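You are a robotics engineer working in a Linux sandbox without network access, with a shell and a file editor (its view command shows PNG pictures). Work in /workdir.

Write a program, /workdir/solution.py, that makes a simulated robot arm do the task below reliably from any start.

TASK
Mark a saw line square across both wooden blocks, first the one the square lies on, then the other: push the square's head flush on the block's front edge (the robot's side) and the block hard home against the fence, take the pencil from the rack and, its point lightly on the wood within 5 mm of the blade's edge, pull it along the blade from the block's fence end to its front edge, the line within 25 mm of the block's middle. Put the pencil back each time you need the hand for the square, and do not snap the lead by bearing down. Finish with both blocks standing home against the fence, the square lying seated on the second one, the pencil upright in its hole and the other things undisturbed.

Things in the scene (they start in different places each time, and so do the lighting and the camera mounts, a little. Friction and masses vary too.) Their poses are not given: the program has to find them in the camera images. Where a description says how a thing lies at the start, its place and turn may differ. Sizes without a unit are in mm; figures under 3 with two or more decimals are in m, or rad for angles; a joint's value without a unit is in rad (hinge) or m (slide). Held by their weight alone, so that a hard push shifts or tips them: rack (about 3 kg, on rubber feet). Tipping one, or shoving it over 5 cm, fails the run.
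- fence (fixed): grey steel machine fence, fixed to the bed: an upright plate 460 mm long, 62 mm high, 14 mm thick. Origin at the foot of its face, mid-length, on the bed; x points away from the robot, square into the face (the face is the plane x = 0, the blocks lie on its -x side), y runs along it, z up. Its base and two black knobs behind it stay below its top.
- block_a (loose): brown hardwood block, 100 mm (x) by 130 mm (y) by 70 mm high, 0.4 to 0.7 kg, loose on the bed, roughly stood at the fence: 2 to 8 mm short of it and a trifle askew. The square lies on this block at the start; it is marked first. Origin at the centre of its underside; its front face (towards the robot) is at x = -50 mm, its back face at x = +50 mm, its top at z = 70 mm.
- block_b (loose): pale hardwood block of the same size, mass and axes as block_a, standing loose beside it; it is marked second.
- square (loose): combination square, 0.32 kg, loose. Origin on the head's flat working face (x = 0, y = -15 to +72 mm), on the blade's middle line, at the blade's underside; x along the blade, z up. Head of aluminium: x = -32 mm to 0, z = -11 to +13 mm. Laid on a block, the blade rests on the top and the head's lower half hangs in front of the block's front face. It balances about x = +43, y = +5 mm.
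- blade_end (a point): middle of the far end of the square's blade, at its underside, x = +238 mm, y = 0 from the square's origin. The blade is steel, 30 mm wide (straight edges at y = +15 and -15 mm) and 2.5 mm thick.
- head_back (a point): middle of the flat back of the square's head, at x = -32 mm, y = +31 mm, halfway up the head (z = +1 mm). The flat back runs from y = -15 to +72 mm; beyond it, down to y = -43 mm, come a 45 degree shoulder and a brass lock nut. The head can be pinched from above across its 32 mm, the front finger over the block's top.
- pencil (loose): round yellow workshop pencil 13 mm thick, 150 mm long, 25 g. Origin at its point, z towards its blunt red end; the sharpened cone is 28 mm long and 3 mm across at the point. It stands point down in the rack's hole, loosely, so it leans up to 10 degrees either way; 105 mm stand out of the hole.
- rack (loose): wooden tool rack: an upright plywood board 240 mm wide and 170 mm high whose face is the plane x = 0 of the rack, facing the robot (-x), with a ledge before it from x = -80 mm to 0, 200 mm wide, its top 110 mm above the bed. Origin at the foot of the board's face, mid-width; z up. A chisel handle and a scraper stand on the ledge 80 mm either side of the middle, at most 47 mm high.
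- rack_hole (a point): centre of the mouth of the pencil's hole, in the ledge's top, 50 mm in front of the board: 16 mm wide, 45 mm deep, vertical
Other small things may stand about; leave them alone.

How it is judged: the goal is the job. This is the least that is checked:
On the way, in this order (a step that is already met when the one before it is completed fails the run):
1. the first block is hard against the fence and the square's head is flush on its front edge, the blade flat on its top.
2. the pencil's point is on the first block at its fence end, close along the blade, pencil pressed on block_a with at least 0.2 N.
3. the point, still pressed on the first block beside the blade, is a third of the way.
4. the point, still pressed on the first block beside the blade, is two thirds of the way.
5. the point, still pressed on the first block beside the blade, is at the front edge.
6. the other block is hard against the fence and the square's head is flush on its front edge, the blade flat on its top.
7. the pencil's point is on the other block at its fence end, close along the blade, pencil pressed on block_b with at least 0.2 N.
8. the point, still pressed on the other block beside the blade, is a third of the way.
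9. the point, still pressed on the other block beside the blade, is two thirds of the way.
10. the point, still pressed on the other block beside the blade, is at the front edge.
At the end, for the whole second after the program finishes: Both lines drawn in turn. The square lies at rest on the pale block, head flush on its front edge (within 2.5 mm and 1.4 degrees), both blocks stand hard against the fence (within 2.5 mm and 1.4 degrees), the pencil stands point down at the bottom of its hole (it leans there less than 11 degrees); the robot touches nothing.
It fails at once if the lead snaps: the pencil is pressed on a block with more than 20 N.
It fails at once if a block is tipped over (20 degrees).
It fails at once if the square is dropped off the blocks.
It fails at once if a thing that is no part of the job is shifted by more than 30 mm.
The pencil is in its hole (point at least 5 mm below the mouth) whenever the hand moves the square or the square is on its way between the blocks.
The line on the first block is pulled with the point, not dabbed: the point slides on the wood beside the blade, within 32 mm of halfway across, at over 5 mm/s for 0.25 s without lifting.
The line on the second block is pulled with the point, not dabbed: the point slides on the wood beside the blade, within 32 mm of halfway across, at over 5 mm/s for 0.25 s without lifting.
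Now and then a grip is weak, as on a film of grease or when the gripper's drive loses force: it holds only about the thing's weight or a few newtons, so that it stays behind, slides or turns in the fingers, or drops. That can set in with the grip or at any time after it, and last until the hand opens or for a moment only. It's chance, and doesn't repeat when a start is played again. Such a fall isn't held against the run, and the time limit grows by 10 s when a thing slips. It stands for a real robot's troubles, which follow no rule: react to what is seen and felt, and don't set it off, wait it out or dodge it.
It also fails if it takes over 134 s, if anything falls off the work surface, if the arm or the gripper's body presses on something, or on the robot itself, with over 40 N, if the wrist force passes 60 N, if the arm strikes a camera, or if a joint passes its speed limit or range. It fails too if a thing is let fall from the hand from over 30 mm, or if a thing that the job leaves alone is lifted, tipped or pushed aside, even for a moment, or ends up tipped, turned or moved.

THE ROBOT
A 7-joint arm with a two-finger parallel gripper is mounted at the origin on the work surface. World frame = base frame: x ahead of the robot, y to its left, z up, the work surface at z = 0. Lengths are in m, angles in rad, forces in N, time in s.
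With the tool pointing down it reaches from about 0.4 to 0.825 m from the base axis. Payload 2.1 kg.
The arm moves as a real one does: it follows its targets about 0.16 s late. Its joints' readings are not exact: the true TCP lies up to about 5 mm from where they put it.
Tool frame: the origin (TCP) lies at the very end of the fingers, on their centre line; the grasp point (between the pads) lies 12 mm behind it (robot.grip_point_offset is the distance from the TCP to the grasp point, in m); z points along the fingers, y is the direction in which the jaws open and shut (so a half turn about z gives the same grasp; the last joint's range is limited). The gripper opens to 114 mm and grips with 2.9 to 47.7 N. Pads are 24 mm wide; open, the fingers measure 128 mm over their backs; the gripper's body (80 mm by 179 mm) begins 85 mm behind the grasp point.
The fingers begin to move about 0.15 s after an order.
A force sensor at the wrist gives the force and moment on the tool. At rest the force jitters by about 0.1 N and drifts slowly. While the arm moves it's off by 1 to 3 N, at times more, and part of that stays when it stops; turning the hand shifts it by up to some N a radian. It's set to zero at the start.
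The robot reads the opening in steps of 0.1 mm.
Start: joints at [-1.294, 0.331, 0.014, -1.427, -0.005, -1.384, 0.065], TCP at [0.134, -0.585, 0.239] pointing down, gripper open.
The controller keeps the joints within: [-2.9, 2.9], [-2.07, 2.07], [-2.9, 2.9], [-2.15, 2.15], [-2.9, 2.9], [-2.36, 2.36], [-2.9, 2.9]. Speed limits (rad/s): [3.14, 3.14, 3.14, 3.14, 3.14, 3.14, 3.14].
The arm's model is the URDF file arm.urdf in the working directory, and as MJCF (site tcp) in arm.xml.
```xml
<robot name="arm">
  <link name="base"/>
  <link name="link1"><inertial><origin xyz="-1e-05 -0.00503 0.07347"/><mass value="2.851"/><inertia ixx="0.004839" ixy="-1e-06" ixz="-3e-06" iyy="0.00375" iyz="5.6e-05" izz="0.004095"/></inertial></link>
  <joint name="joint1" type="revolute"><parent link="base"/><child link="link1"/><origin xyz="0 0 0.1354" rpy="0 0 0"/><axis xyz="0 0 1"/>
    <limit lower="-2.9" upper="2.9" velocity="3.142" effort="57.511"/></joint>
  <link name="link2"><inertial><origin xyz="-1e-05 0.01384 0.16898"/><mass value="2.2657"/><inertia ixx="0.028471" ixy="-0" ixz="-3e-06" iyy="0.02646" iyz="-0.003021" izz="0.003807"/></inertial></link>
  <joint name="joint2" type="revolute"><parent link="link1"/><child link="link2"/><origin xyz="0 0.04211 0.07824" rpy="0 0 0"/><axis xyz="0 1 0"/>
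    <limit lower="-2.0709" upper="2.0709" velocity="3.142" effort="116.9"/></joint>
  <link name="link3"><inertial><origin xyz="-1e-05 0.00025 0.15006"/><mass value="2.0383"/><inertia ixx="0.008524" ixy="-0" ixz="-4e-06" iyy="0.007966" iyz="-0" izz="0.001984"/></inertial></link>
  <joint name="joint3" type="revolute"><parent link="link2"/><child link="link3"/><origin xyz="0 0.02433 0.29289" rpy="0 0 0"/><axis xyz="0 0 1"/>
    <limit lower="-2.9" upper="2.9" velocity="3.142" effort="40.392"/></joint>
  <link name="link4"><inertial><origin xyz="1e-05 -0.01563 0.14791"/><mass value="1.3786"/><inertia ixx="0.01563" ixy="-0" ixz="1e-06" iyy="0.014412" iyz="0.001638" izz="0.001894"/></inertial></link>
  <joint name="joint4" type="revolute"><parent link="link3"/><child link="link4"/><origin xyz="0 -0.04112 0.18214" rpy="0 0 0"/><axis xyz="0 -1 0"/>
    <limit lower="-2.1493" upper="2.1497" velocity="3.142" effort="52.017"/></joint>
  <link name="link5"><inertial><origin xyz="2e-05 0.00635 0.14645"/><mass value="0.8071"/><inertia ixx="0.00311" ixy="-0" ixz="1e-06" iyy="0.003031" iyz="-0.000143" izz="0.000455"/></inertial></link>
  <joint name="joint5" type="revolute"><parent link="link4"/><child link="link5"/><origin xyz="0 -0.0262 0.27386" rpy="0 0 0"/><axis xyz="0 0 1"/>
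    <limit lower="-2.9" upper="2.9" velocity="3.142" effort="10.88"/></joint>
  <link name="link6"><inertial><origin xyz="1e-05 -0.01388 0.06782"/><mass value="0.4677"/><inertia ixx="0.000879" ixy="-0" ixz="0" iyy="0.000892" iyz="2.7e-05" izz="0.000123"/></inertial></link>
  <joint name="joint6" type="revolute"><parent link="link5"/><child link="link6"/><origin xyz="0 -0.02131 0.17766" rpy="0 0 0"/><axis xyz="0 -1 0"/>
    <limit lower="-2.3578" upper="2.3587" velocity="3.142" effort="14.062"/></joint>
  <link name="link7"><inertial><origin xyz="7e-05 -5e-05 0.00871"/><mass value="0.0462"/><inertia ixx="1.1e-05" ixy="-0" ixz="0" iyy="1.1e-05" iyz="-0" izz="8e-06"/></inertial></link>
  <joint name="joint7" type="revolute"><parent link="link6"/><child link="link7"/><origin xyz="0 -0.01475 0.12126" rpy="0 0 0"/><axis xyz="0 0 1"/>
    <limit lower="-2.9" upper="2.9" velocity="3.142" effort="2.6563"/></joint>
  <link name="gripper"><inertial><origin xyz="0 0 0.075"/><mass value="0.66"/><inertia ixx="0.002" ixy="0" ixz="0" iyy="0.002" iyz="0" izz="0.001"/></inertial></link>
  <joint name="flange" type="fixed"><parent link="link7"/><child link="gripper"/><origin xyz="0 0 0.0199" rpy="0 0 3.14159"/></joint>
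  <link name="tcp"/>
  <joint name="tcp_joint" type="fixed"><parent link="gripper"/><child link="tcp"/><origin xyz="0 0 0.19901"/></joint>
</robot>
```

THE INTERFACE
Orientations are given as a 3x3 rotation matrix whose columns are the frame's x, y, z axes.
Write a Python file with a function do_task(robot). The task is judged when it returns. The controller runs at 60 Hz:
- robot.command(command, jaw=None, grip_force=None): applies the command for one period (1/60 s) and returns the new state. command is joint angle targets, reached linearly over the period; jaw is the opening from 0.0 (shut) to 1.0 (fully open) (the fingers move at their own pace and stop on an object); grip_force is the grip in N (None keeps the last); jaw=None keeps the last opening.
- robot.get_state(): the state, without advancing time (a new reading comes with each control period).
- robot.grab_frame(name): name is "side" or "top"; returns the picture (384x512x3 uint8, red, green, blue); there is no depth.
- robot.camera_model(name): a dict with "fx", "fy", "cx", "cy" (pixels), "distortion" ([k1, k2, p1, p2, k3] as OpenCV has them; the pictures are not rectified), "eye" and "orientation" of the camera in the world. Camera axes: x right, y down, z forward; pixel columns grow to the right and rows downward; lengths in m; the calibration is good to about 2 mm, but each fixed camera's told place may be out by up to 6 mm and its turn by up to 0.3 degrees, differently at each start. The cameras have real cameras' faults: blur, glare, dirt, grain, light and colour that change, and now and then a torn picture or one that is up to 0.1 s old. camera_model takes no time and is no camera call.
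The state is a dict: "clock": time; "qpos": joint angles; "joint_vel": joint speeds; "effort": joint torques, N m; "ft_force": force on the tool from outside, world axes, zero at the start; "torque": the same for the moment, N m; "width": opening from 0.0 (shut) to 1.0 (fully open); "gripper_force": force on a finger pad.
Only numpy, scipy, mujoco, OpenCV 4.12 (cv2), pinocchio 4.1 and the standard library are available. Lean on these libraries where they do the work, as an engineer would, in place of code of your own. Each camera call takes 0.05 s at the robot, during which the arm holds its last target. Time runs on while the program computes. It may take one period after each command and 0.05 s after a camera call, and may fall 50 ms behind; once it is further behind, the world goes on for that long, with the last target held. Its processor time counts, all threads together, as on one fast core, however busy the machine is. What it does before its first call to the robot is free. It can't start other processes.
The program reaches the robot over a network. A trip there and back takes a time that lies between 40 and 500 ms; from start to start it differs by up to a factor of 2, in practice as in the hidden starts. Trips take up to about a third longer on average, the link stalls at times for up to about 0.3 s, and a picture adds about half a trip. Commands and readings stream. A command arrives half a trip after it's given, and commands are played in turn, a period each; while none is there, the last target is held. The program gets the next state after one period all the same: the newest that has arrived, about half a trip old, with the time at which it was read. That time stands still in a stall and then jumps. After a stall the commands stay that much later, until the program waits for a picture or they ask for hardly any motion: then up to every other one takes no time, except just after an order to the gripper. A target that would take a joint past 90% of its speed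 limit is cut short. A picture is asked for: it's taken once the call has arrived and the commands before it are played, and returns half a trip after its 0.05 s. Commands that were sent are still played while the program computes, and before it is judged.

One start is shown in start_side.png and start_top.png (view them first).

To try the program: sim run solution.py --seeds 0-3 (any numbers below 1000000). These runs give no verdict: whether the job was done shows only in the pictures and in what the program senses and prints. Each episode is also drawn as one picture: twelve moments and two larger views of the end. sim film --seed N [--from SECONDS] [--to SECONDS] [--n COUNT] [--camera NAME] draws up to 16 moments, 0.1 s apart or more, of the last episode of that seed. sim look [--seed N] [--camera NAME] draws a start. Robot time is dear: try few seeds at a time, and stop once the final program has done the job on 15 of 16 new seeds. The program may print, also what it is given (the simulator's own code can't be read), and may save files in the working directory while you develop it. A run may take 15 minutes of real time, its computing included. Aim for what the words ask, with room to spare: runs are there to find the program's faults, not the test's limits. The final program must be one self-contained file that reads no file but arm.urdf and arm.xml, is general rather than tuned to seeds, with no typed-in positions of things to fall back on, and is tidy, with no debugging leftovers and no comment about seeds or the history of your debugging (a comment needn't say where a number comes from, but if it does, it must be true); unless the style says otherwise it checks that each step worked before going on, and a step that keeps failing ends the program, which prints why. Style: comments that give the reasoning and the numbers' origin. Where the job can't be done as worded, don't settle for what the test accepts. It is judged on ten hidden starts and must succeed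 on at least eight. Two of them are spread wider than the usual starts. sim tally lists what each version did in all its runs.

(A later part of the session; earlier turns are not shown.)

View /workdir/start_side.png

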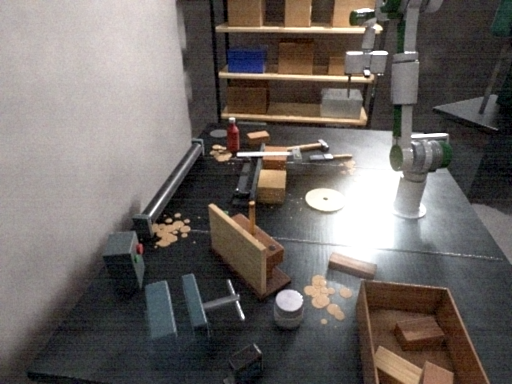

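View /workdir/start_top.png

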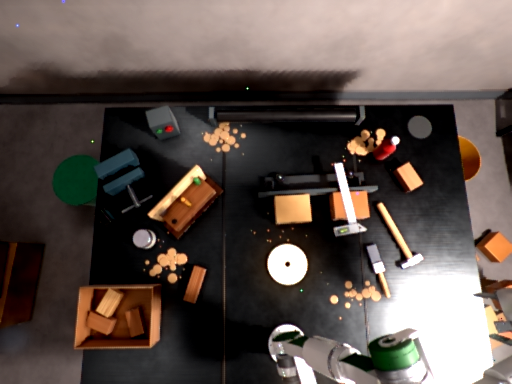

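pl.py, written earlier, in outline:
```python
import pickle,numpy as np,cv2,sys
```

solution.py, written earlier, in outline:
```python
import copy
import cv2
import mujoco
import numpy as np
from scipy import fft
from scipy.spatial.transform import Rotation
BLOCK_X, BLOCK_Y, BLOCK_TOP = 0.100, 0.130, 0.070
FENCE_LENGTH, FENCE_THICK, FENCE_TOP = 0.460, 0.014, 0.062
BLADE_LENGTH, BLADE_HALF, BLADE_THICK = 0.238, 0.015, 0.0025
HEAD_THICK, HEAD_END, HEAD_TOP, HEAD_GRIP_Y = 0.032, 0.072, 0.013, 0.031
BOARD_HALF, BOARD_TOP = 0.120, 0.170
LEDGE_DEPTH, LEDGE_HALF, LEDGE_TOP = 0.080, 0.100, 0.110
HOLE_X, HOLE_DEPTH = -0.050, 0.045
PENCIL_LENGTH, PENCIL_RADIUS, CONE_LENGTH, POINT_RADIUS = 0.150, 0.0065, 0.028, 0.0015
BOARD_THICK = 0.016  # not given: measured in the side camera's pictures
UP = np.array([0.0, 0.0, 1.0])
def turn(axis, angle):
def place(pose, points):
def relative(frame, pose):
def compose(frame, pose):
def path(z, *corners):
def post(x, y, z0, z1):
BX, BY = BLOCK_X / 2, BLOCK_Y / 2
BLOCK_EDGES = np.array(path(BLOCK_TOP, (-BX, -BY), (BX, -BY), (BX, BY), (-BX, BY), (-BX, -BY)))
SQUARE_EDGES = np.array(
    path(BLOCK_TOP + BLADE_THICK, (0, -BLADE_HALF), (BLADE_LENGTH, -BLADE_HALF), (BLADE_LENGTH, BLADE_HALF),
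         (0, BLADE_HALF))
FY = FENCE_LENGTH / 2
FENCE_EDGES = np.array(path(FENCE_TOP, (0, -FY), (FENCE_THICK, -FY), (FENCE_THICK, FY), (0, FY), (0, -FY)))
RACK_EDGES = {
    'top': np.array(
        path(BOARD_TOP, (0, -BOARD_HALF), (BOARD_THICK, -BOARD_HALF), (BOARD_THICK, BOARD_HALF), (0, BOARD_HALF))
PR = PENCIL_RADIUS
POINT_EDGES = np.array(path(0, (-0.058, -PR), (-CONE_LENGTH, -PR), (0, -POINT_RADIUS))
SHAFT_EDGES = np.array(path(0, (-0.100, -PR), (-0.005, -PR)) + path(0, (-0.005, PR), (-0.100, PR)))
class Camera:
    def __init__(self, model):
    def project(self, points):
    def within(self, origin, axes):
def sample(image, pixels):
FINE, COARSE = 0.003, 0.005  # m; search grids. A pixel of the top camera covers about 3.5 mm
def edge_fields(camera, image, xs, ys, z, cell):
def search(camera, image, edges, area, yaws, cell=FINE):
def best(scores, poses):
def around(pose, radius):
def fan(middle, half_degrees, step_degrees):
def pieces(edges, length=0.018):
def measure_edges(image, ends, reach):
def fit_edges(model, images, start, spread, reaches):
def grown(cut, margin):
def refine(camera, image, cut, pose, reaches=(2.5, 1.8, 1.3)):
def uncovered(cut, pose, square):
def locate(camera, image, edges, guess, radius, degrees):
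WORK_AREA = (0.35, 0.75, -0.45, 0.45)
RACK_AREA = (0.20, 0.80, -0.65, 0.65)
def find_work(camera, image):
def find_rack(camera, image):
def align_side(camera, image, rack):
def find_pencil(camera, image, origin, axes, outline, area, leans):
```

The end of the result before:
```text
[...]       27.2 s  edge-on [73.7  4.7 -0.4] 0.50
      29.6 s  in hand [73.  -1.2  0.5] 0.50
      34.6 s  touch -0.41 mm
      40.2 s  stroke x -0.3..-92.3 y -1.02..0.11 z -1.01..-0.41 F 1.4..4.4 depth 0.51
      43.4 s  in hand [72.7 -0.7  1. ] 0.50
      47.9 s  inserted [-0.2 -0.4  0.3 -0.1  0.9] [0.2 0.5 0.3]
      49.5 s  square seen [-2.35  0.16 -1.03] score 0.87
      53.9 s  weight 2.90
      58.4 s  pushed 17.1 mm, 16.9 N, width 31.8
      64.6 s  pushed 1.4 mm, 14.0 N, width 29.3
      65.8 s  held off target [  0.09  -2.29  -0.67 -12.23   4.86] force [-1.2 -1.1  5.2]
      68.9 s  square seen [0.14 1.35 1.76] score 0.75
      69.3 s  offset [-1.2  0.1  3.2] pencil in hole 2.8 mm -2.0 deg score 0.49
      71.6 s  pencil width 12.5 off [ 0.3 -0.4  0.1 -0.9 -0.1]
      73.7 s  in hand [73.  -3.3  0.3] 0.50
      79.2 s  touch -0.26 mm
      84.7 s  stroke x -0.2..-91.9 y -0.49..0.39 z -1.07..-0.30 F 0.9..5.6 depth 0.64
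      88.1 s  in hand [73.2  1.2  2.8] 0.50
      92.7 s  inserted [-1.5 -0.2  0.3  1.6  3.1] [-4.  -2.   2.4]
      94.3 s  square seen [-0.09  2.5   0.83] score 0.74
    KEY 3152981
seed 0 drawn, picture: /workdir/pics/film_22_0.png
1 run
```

```bash
cd /workdir; python pl.py runs/s0.log 5 25 p.png; python pl.py runs/s0.log 49 68 p2.png; cat > pp.py <<'E'
import sys,pickle
from solution import *
ims=[]
for s in sys.argv[1:]:
    d=pickle.load(open(f'runs/s{s}.pic','rb')); c=Camera(d['cam']['side']); c.shift=d['shift']; row=[]
    for n,t,p,im,fn in d['pics']:
        if n=='side' and fn!='survey':
            o=np.round(c.project(p[:3]-[0,0,.04])).astype(int)-35
            row.append(cv2.resize(im[o[1]:o[1]+70,o[0]:o[0]+70,::-1],(280,280),interpolation=cv2.INTER_CUBIC))
    ims.append(np.hstack((row+[np.zeros((280,280,3),np.uint8)]*7)[:7]))
cv2.imwrite('m.png',np.vstack(ims))
E
python pp.py 0
```

View /workdir/pics/film_22_0.png

View /workdir/p.png

View /workdir/m.png

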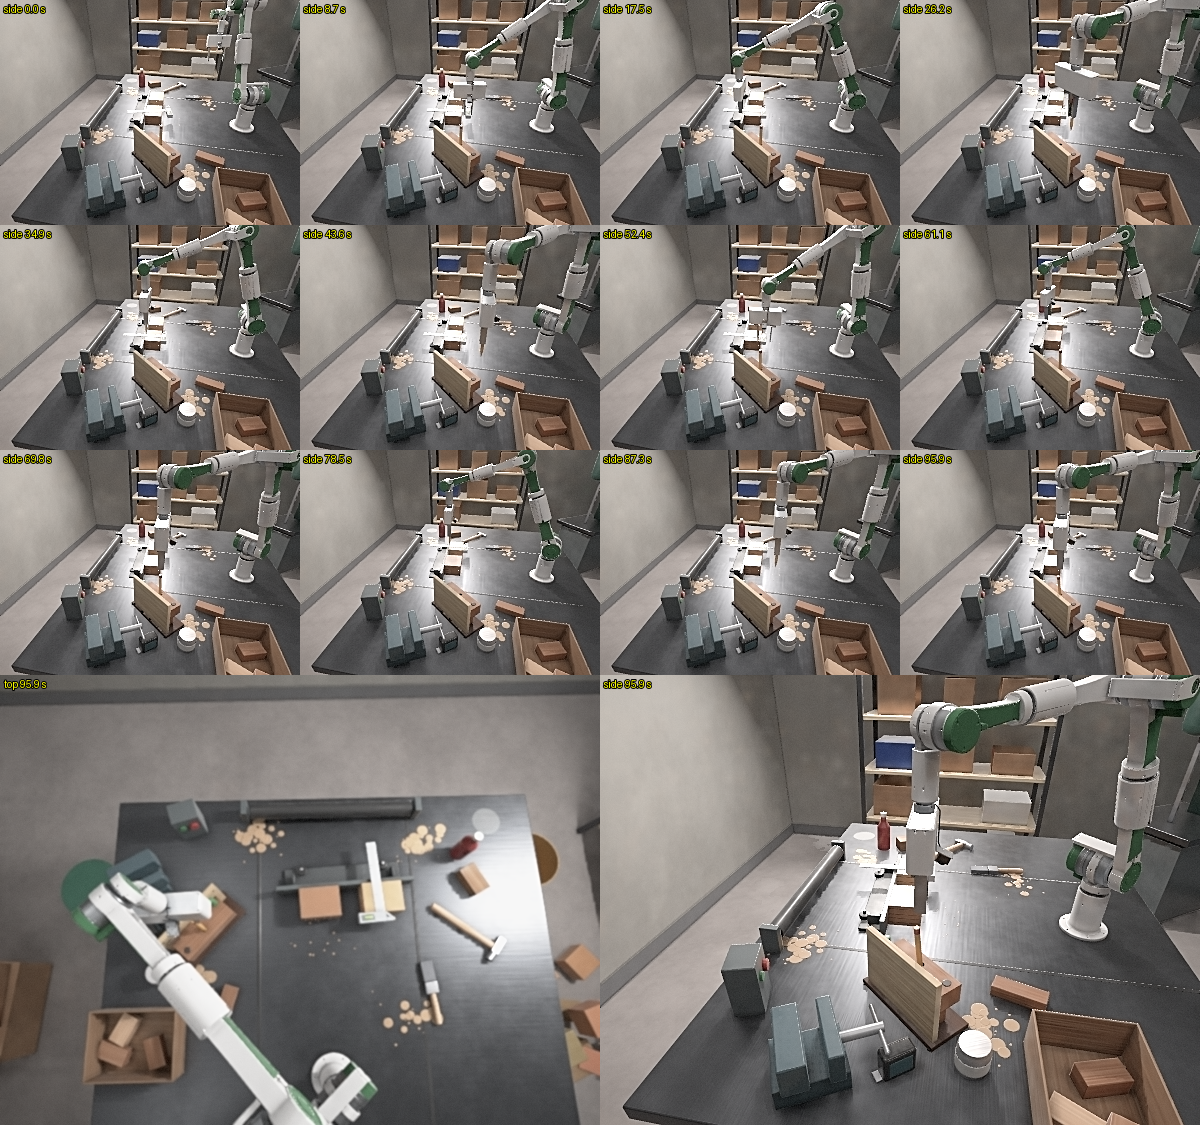

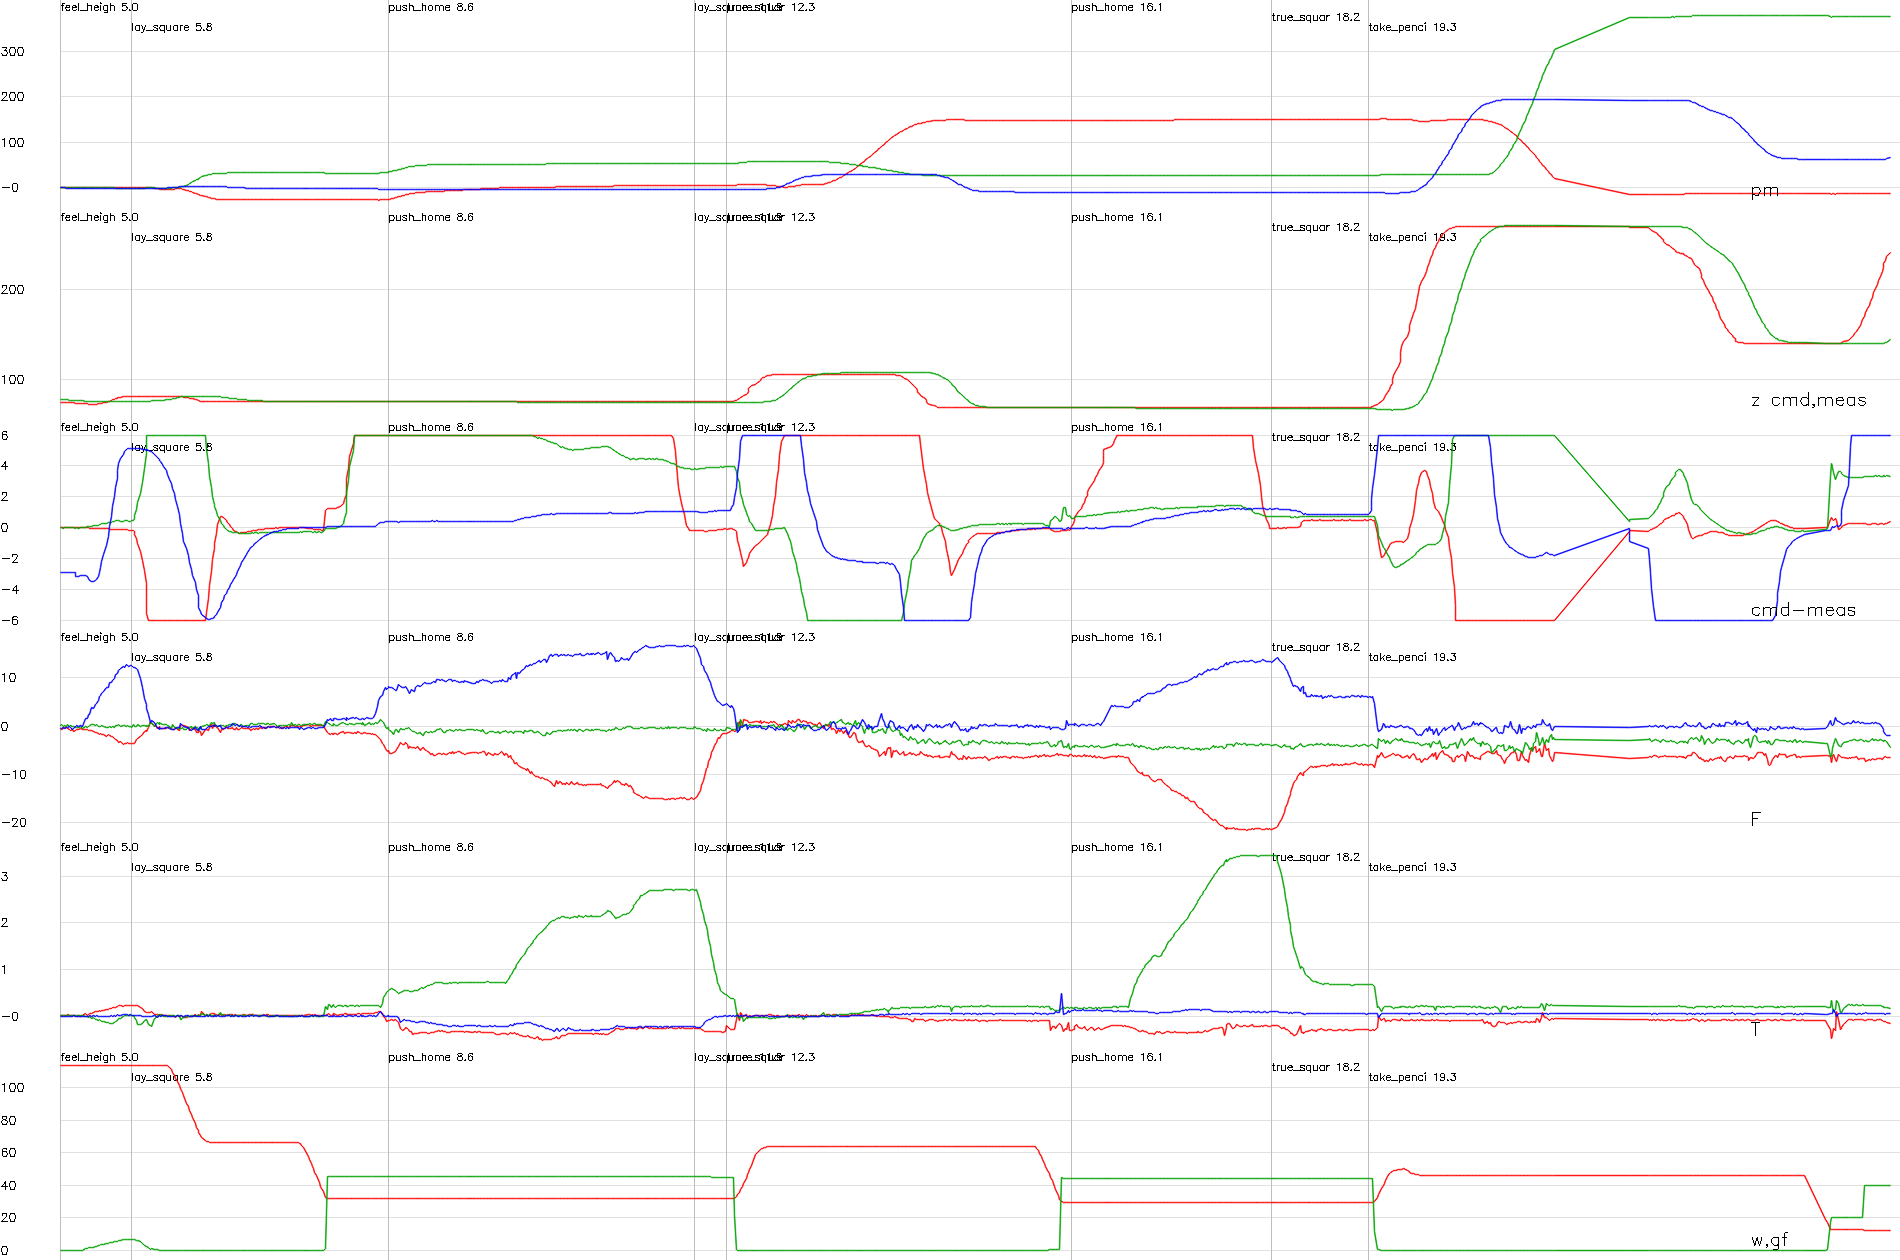

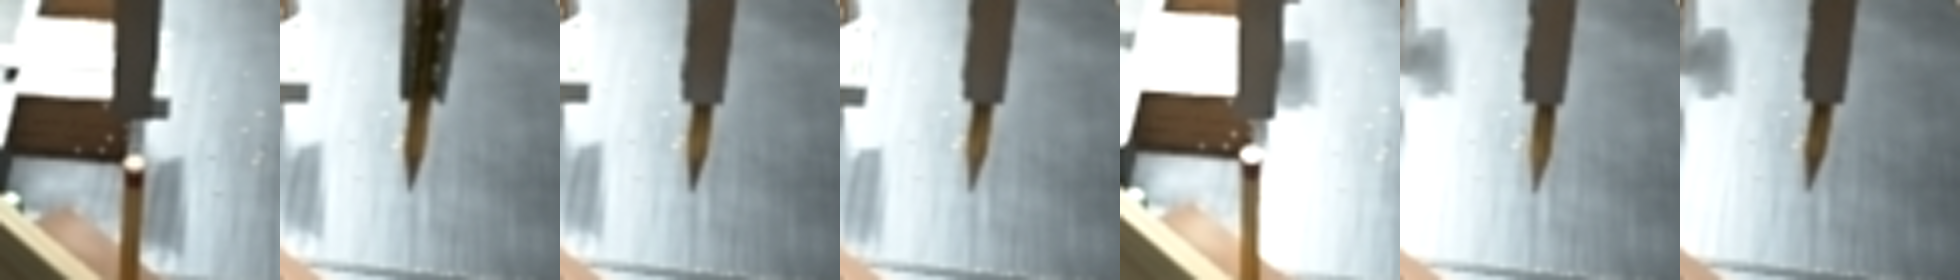

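```bash
cd /workdir; cat > pl2.py <<'E'
from pl import *
L=pickle.load(open(sys.argv[1],'rb')); a,b=float(sys.argv[2]),float(sys.argv[3]); L=[l for l in L if a<=l[1]<=b]
c=lambda i:np.array([l[i] for l in L]); m=lambda x:x-x[0]
plot([('pm',m(c(3))*1e3),('cmd',(c(2)-c(3)[0])*1e3),('yaw,pitch',m(c(11)[:,3:])*57.3),('F',m(c(4))),('Tz',m(c(5)[:,2])),('Txy',m(c(5)[:,:2])),('w,gf',np.c_[c(6),c(7)])],[l[0] for l in L],c(1),sys.argv[4],W=1400,H=180)
E
python pl2.py runs/s0.log 15.2 19.6 p.png; python pl2.py runs/s0.log 62.2 66.5 p2.png
```

View /workdir/p.png

View /workdir/p2.png

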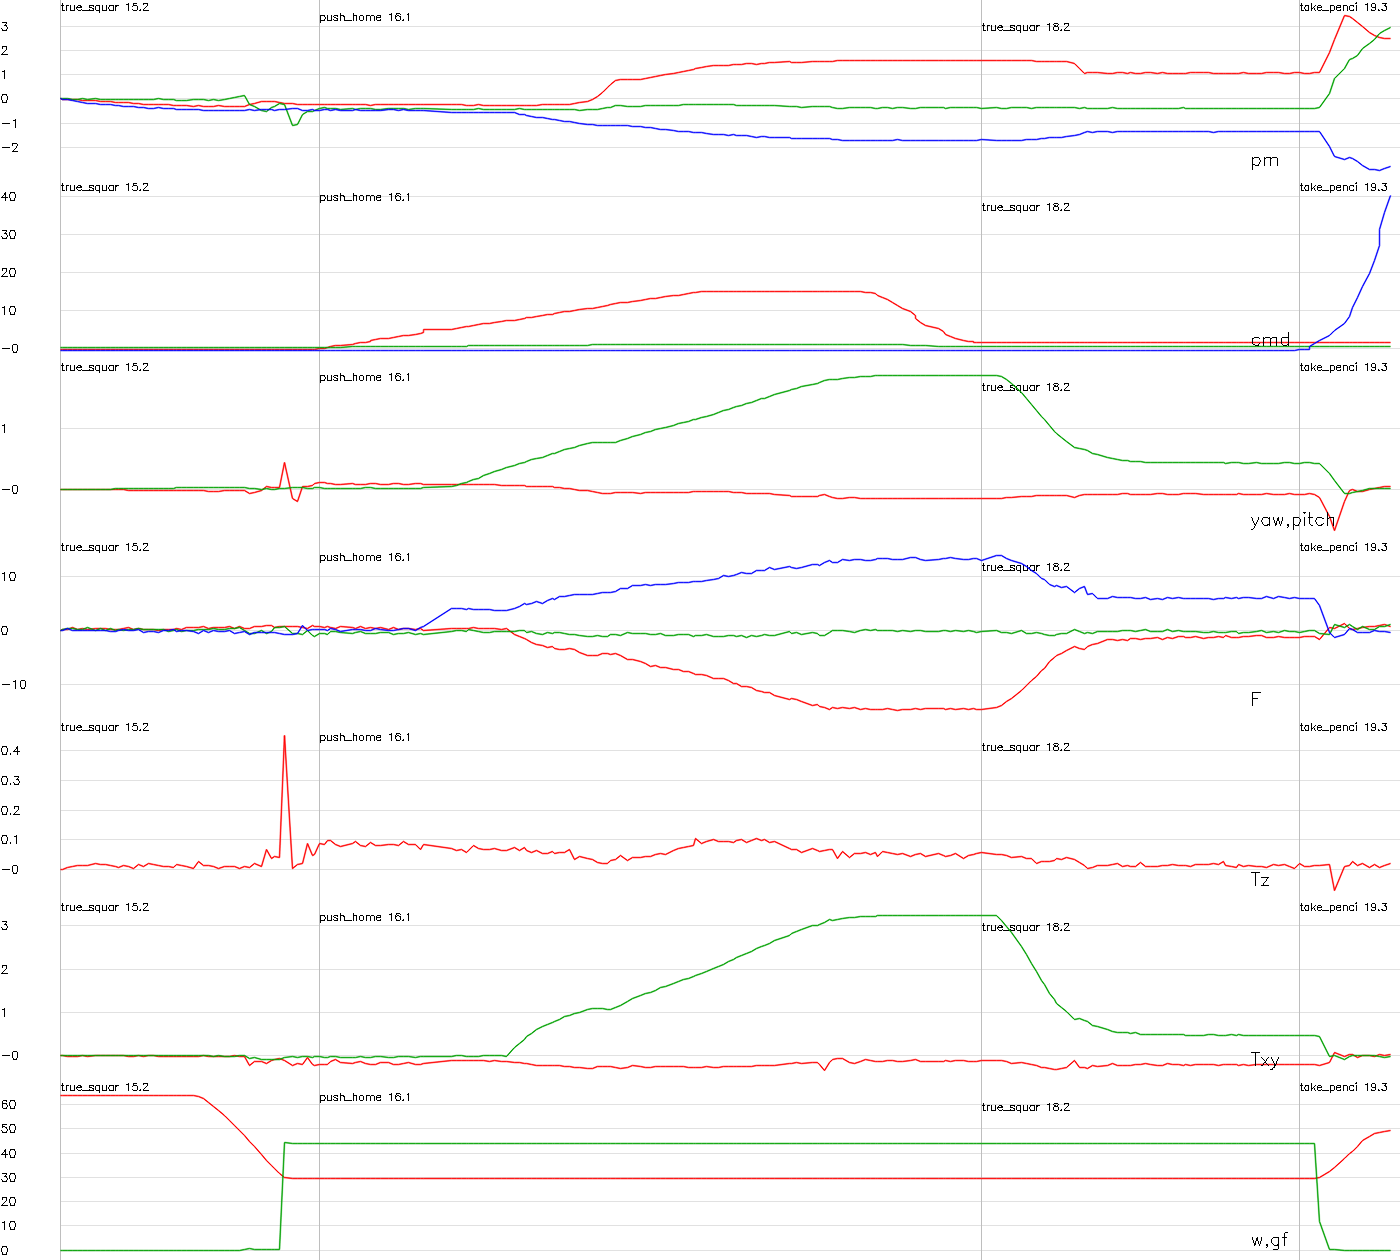

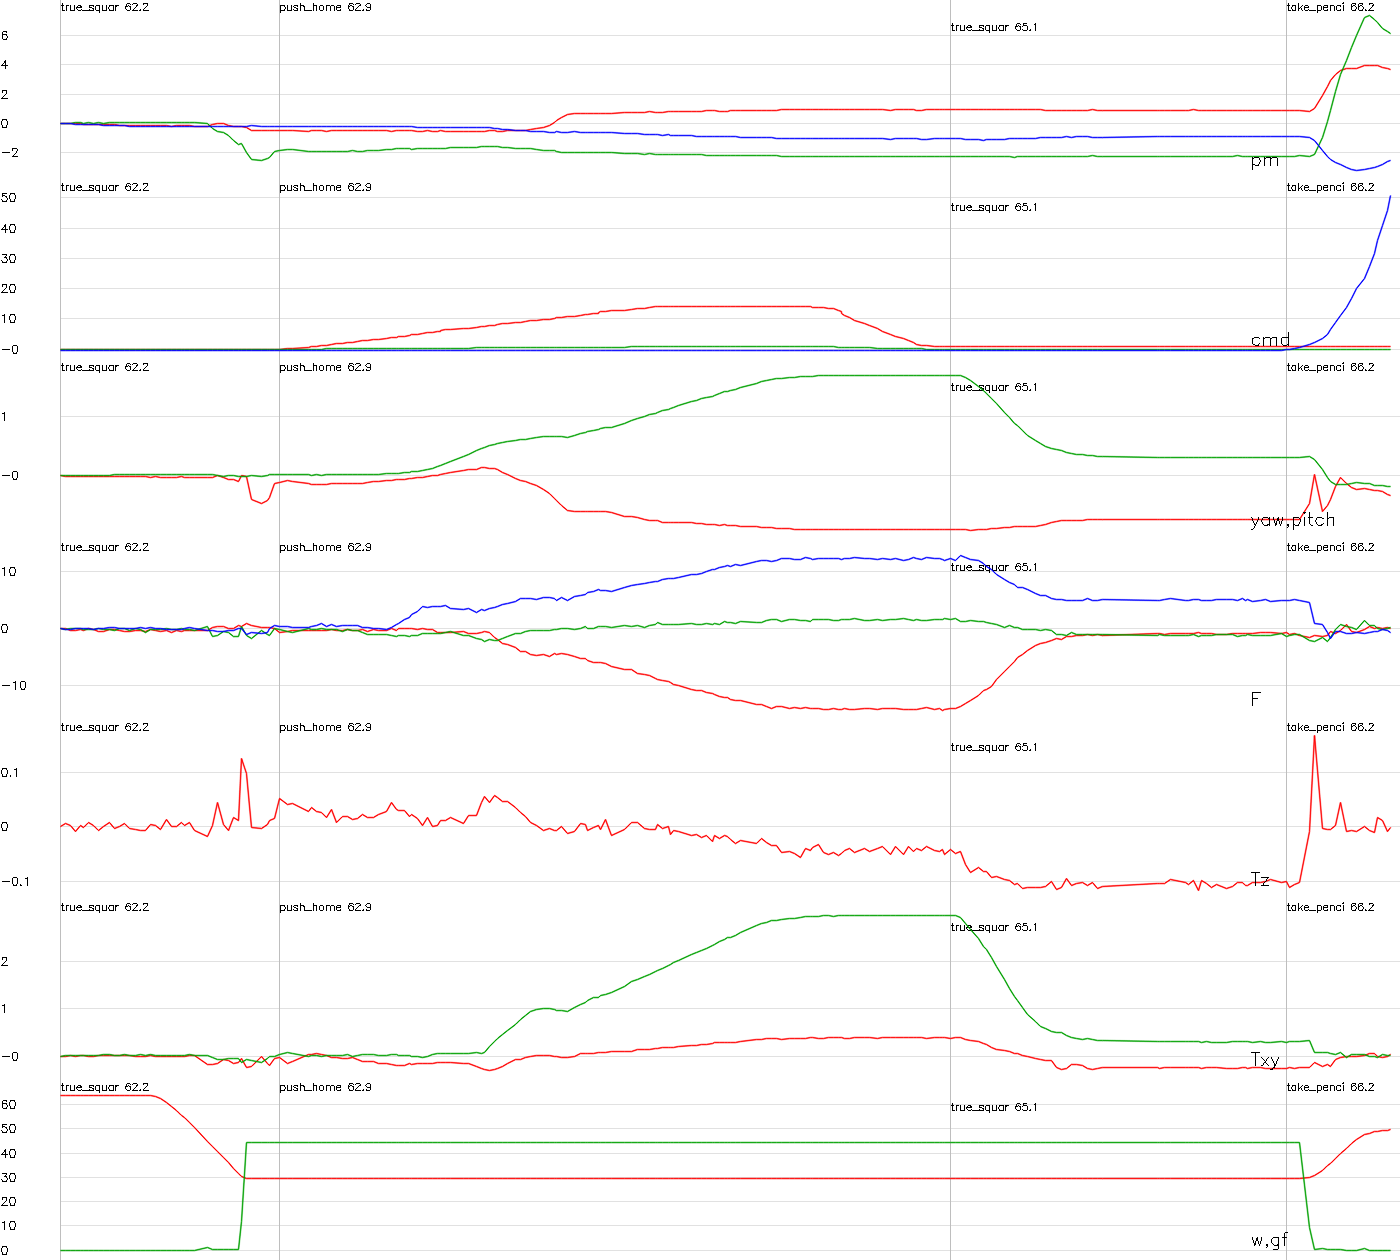

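```bash
cd /workdir; cat > pl3.py <<'E'
from pl import *
L=pickle.load(open(sys.argv[1],'rb')); a,b=float(sys.argv[2]),float(sys.argv[3]); L=[l for l in L if a<=l[1]<=b]
c=lambda i:np.array([l[i] for l in L]); m=lambda x:x-x[0]; o=[0,2,4,6]; e=[1,3,5]
plot([('q 1357',m(c(8))[:,o]*1e3),('cmd 1357',(c(9)-c(8)[0])[:,o].clip(-30,30)*1e3*0+np.clip((c(9)-c(8)[0])[:,o]*1e3,-20,20)),('eff 1357',m(c(10))[:,o]),('q 246',np.clip(m(c(8))[:,e]*1e3,-60,60)),('cmd 246',np.clip((c(9)-c(8)[0])[:,e]*1e3,-60,60)),('eff 246',m(c(10))[:,e]),('F',m(c(4))),('w,gf',np.c_[c(6),c(7)])],[l[0] for l in L],c(1),sys.argv[4],W=1400,H=170)
E
python pl3.py runs/s0.log 62.2 66.7 p.png;python pl3.py runs/s0.log 15.2 19.8 p2.png
```

View /workdir/p.png

View /workdir/p2.png

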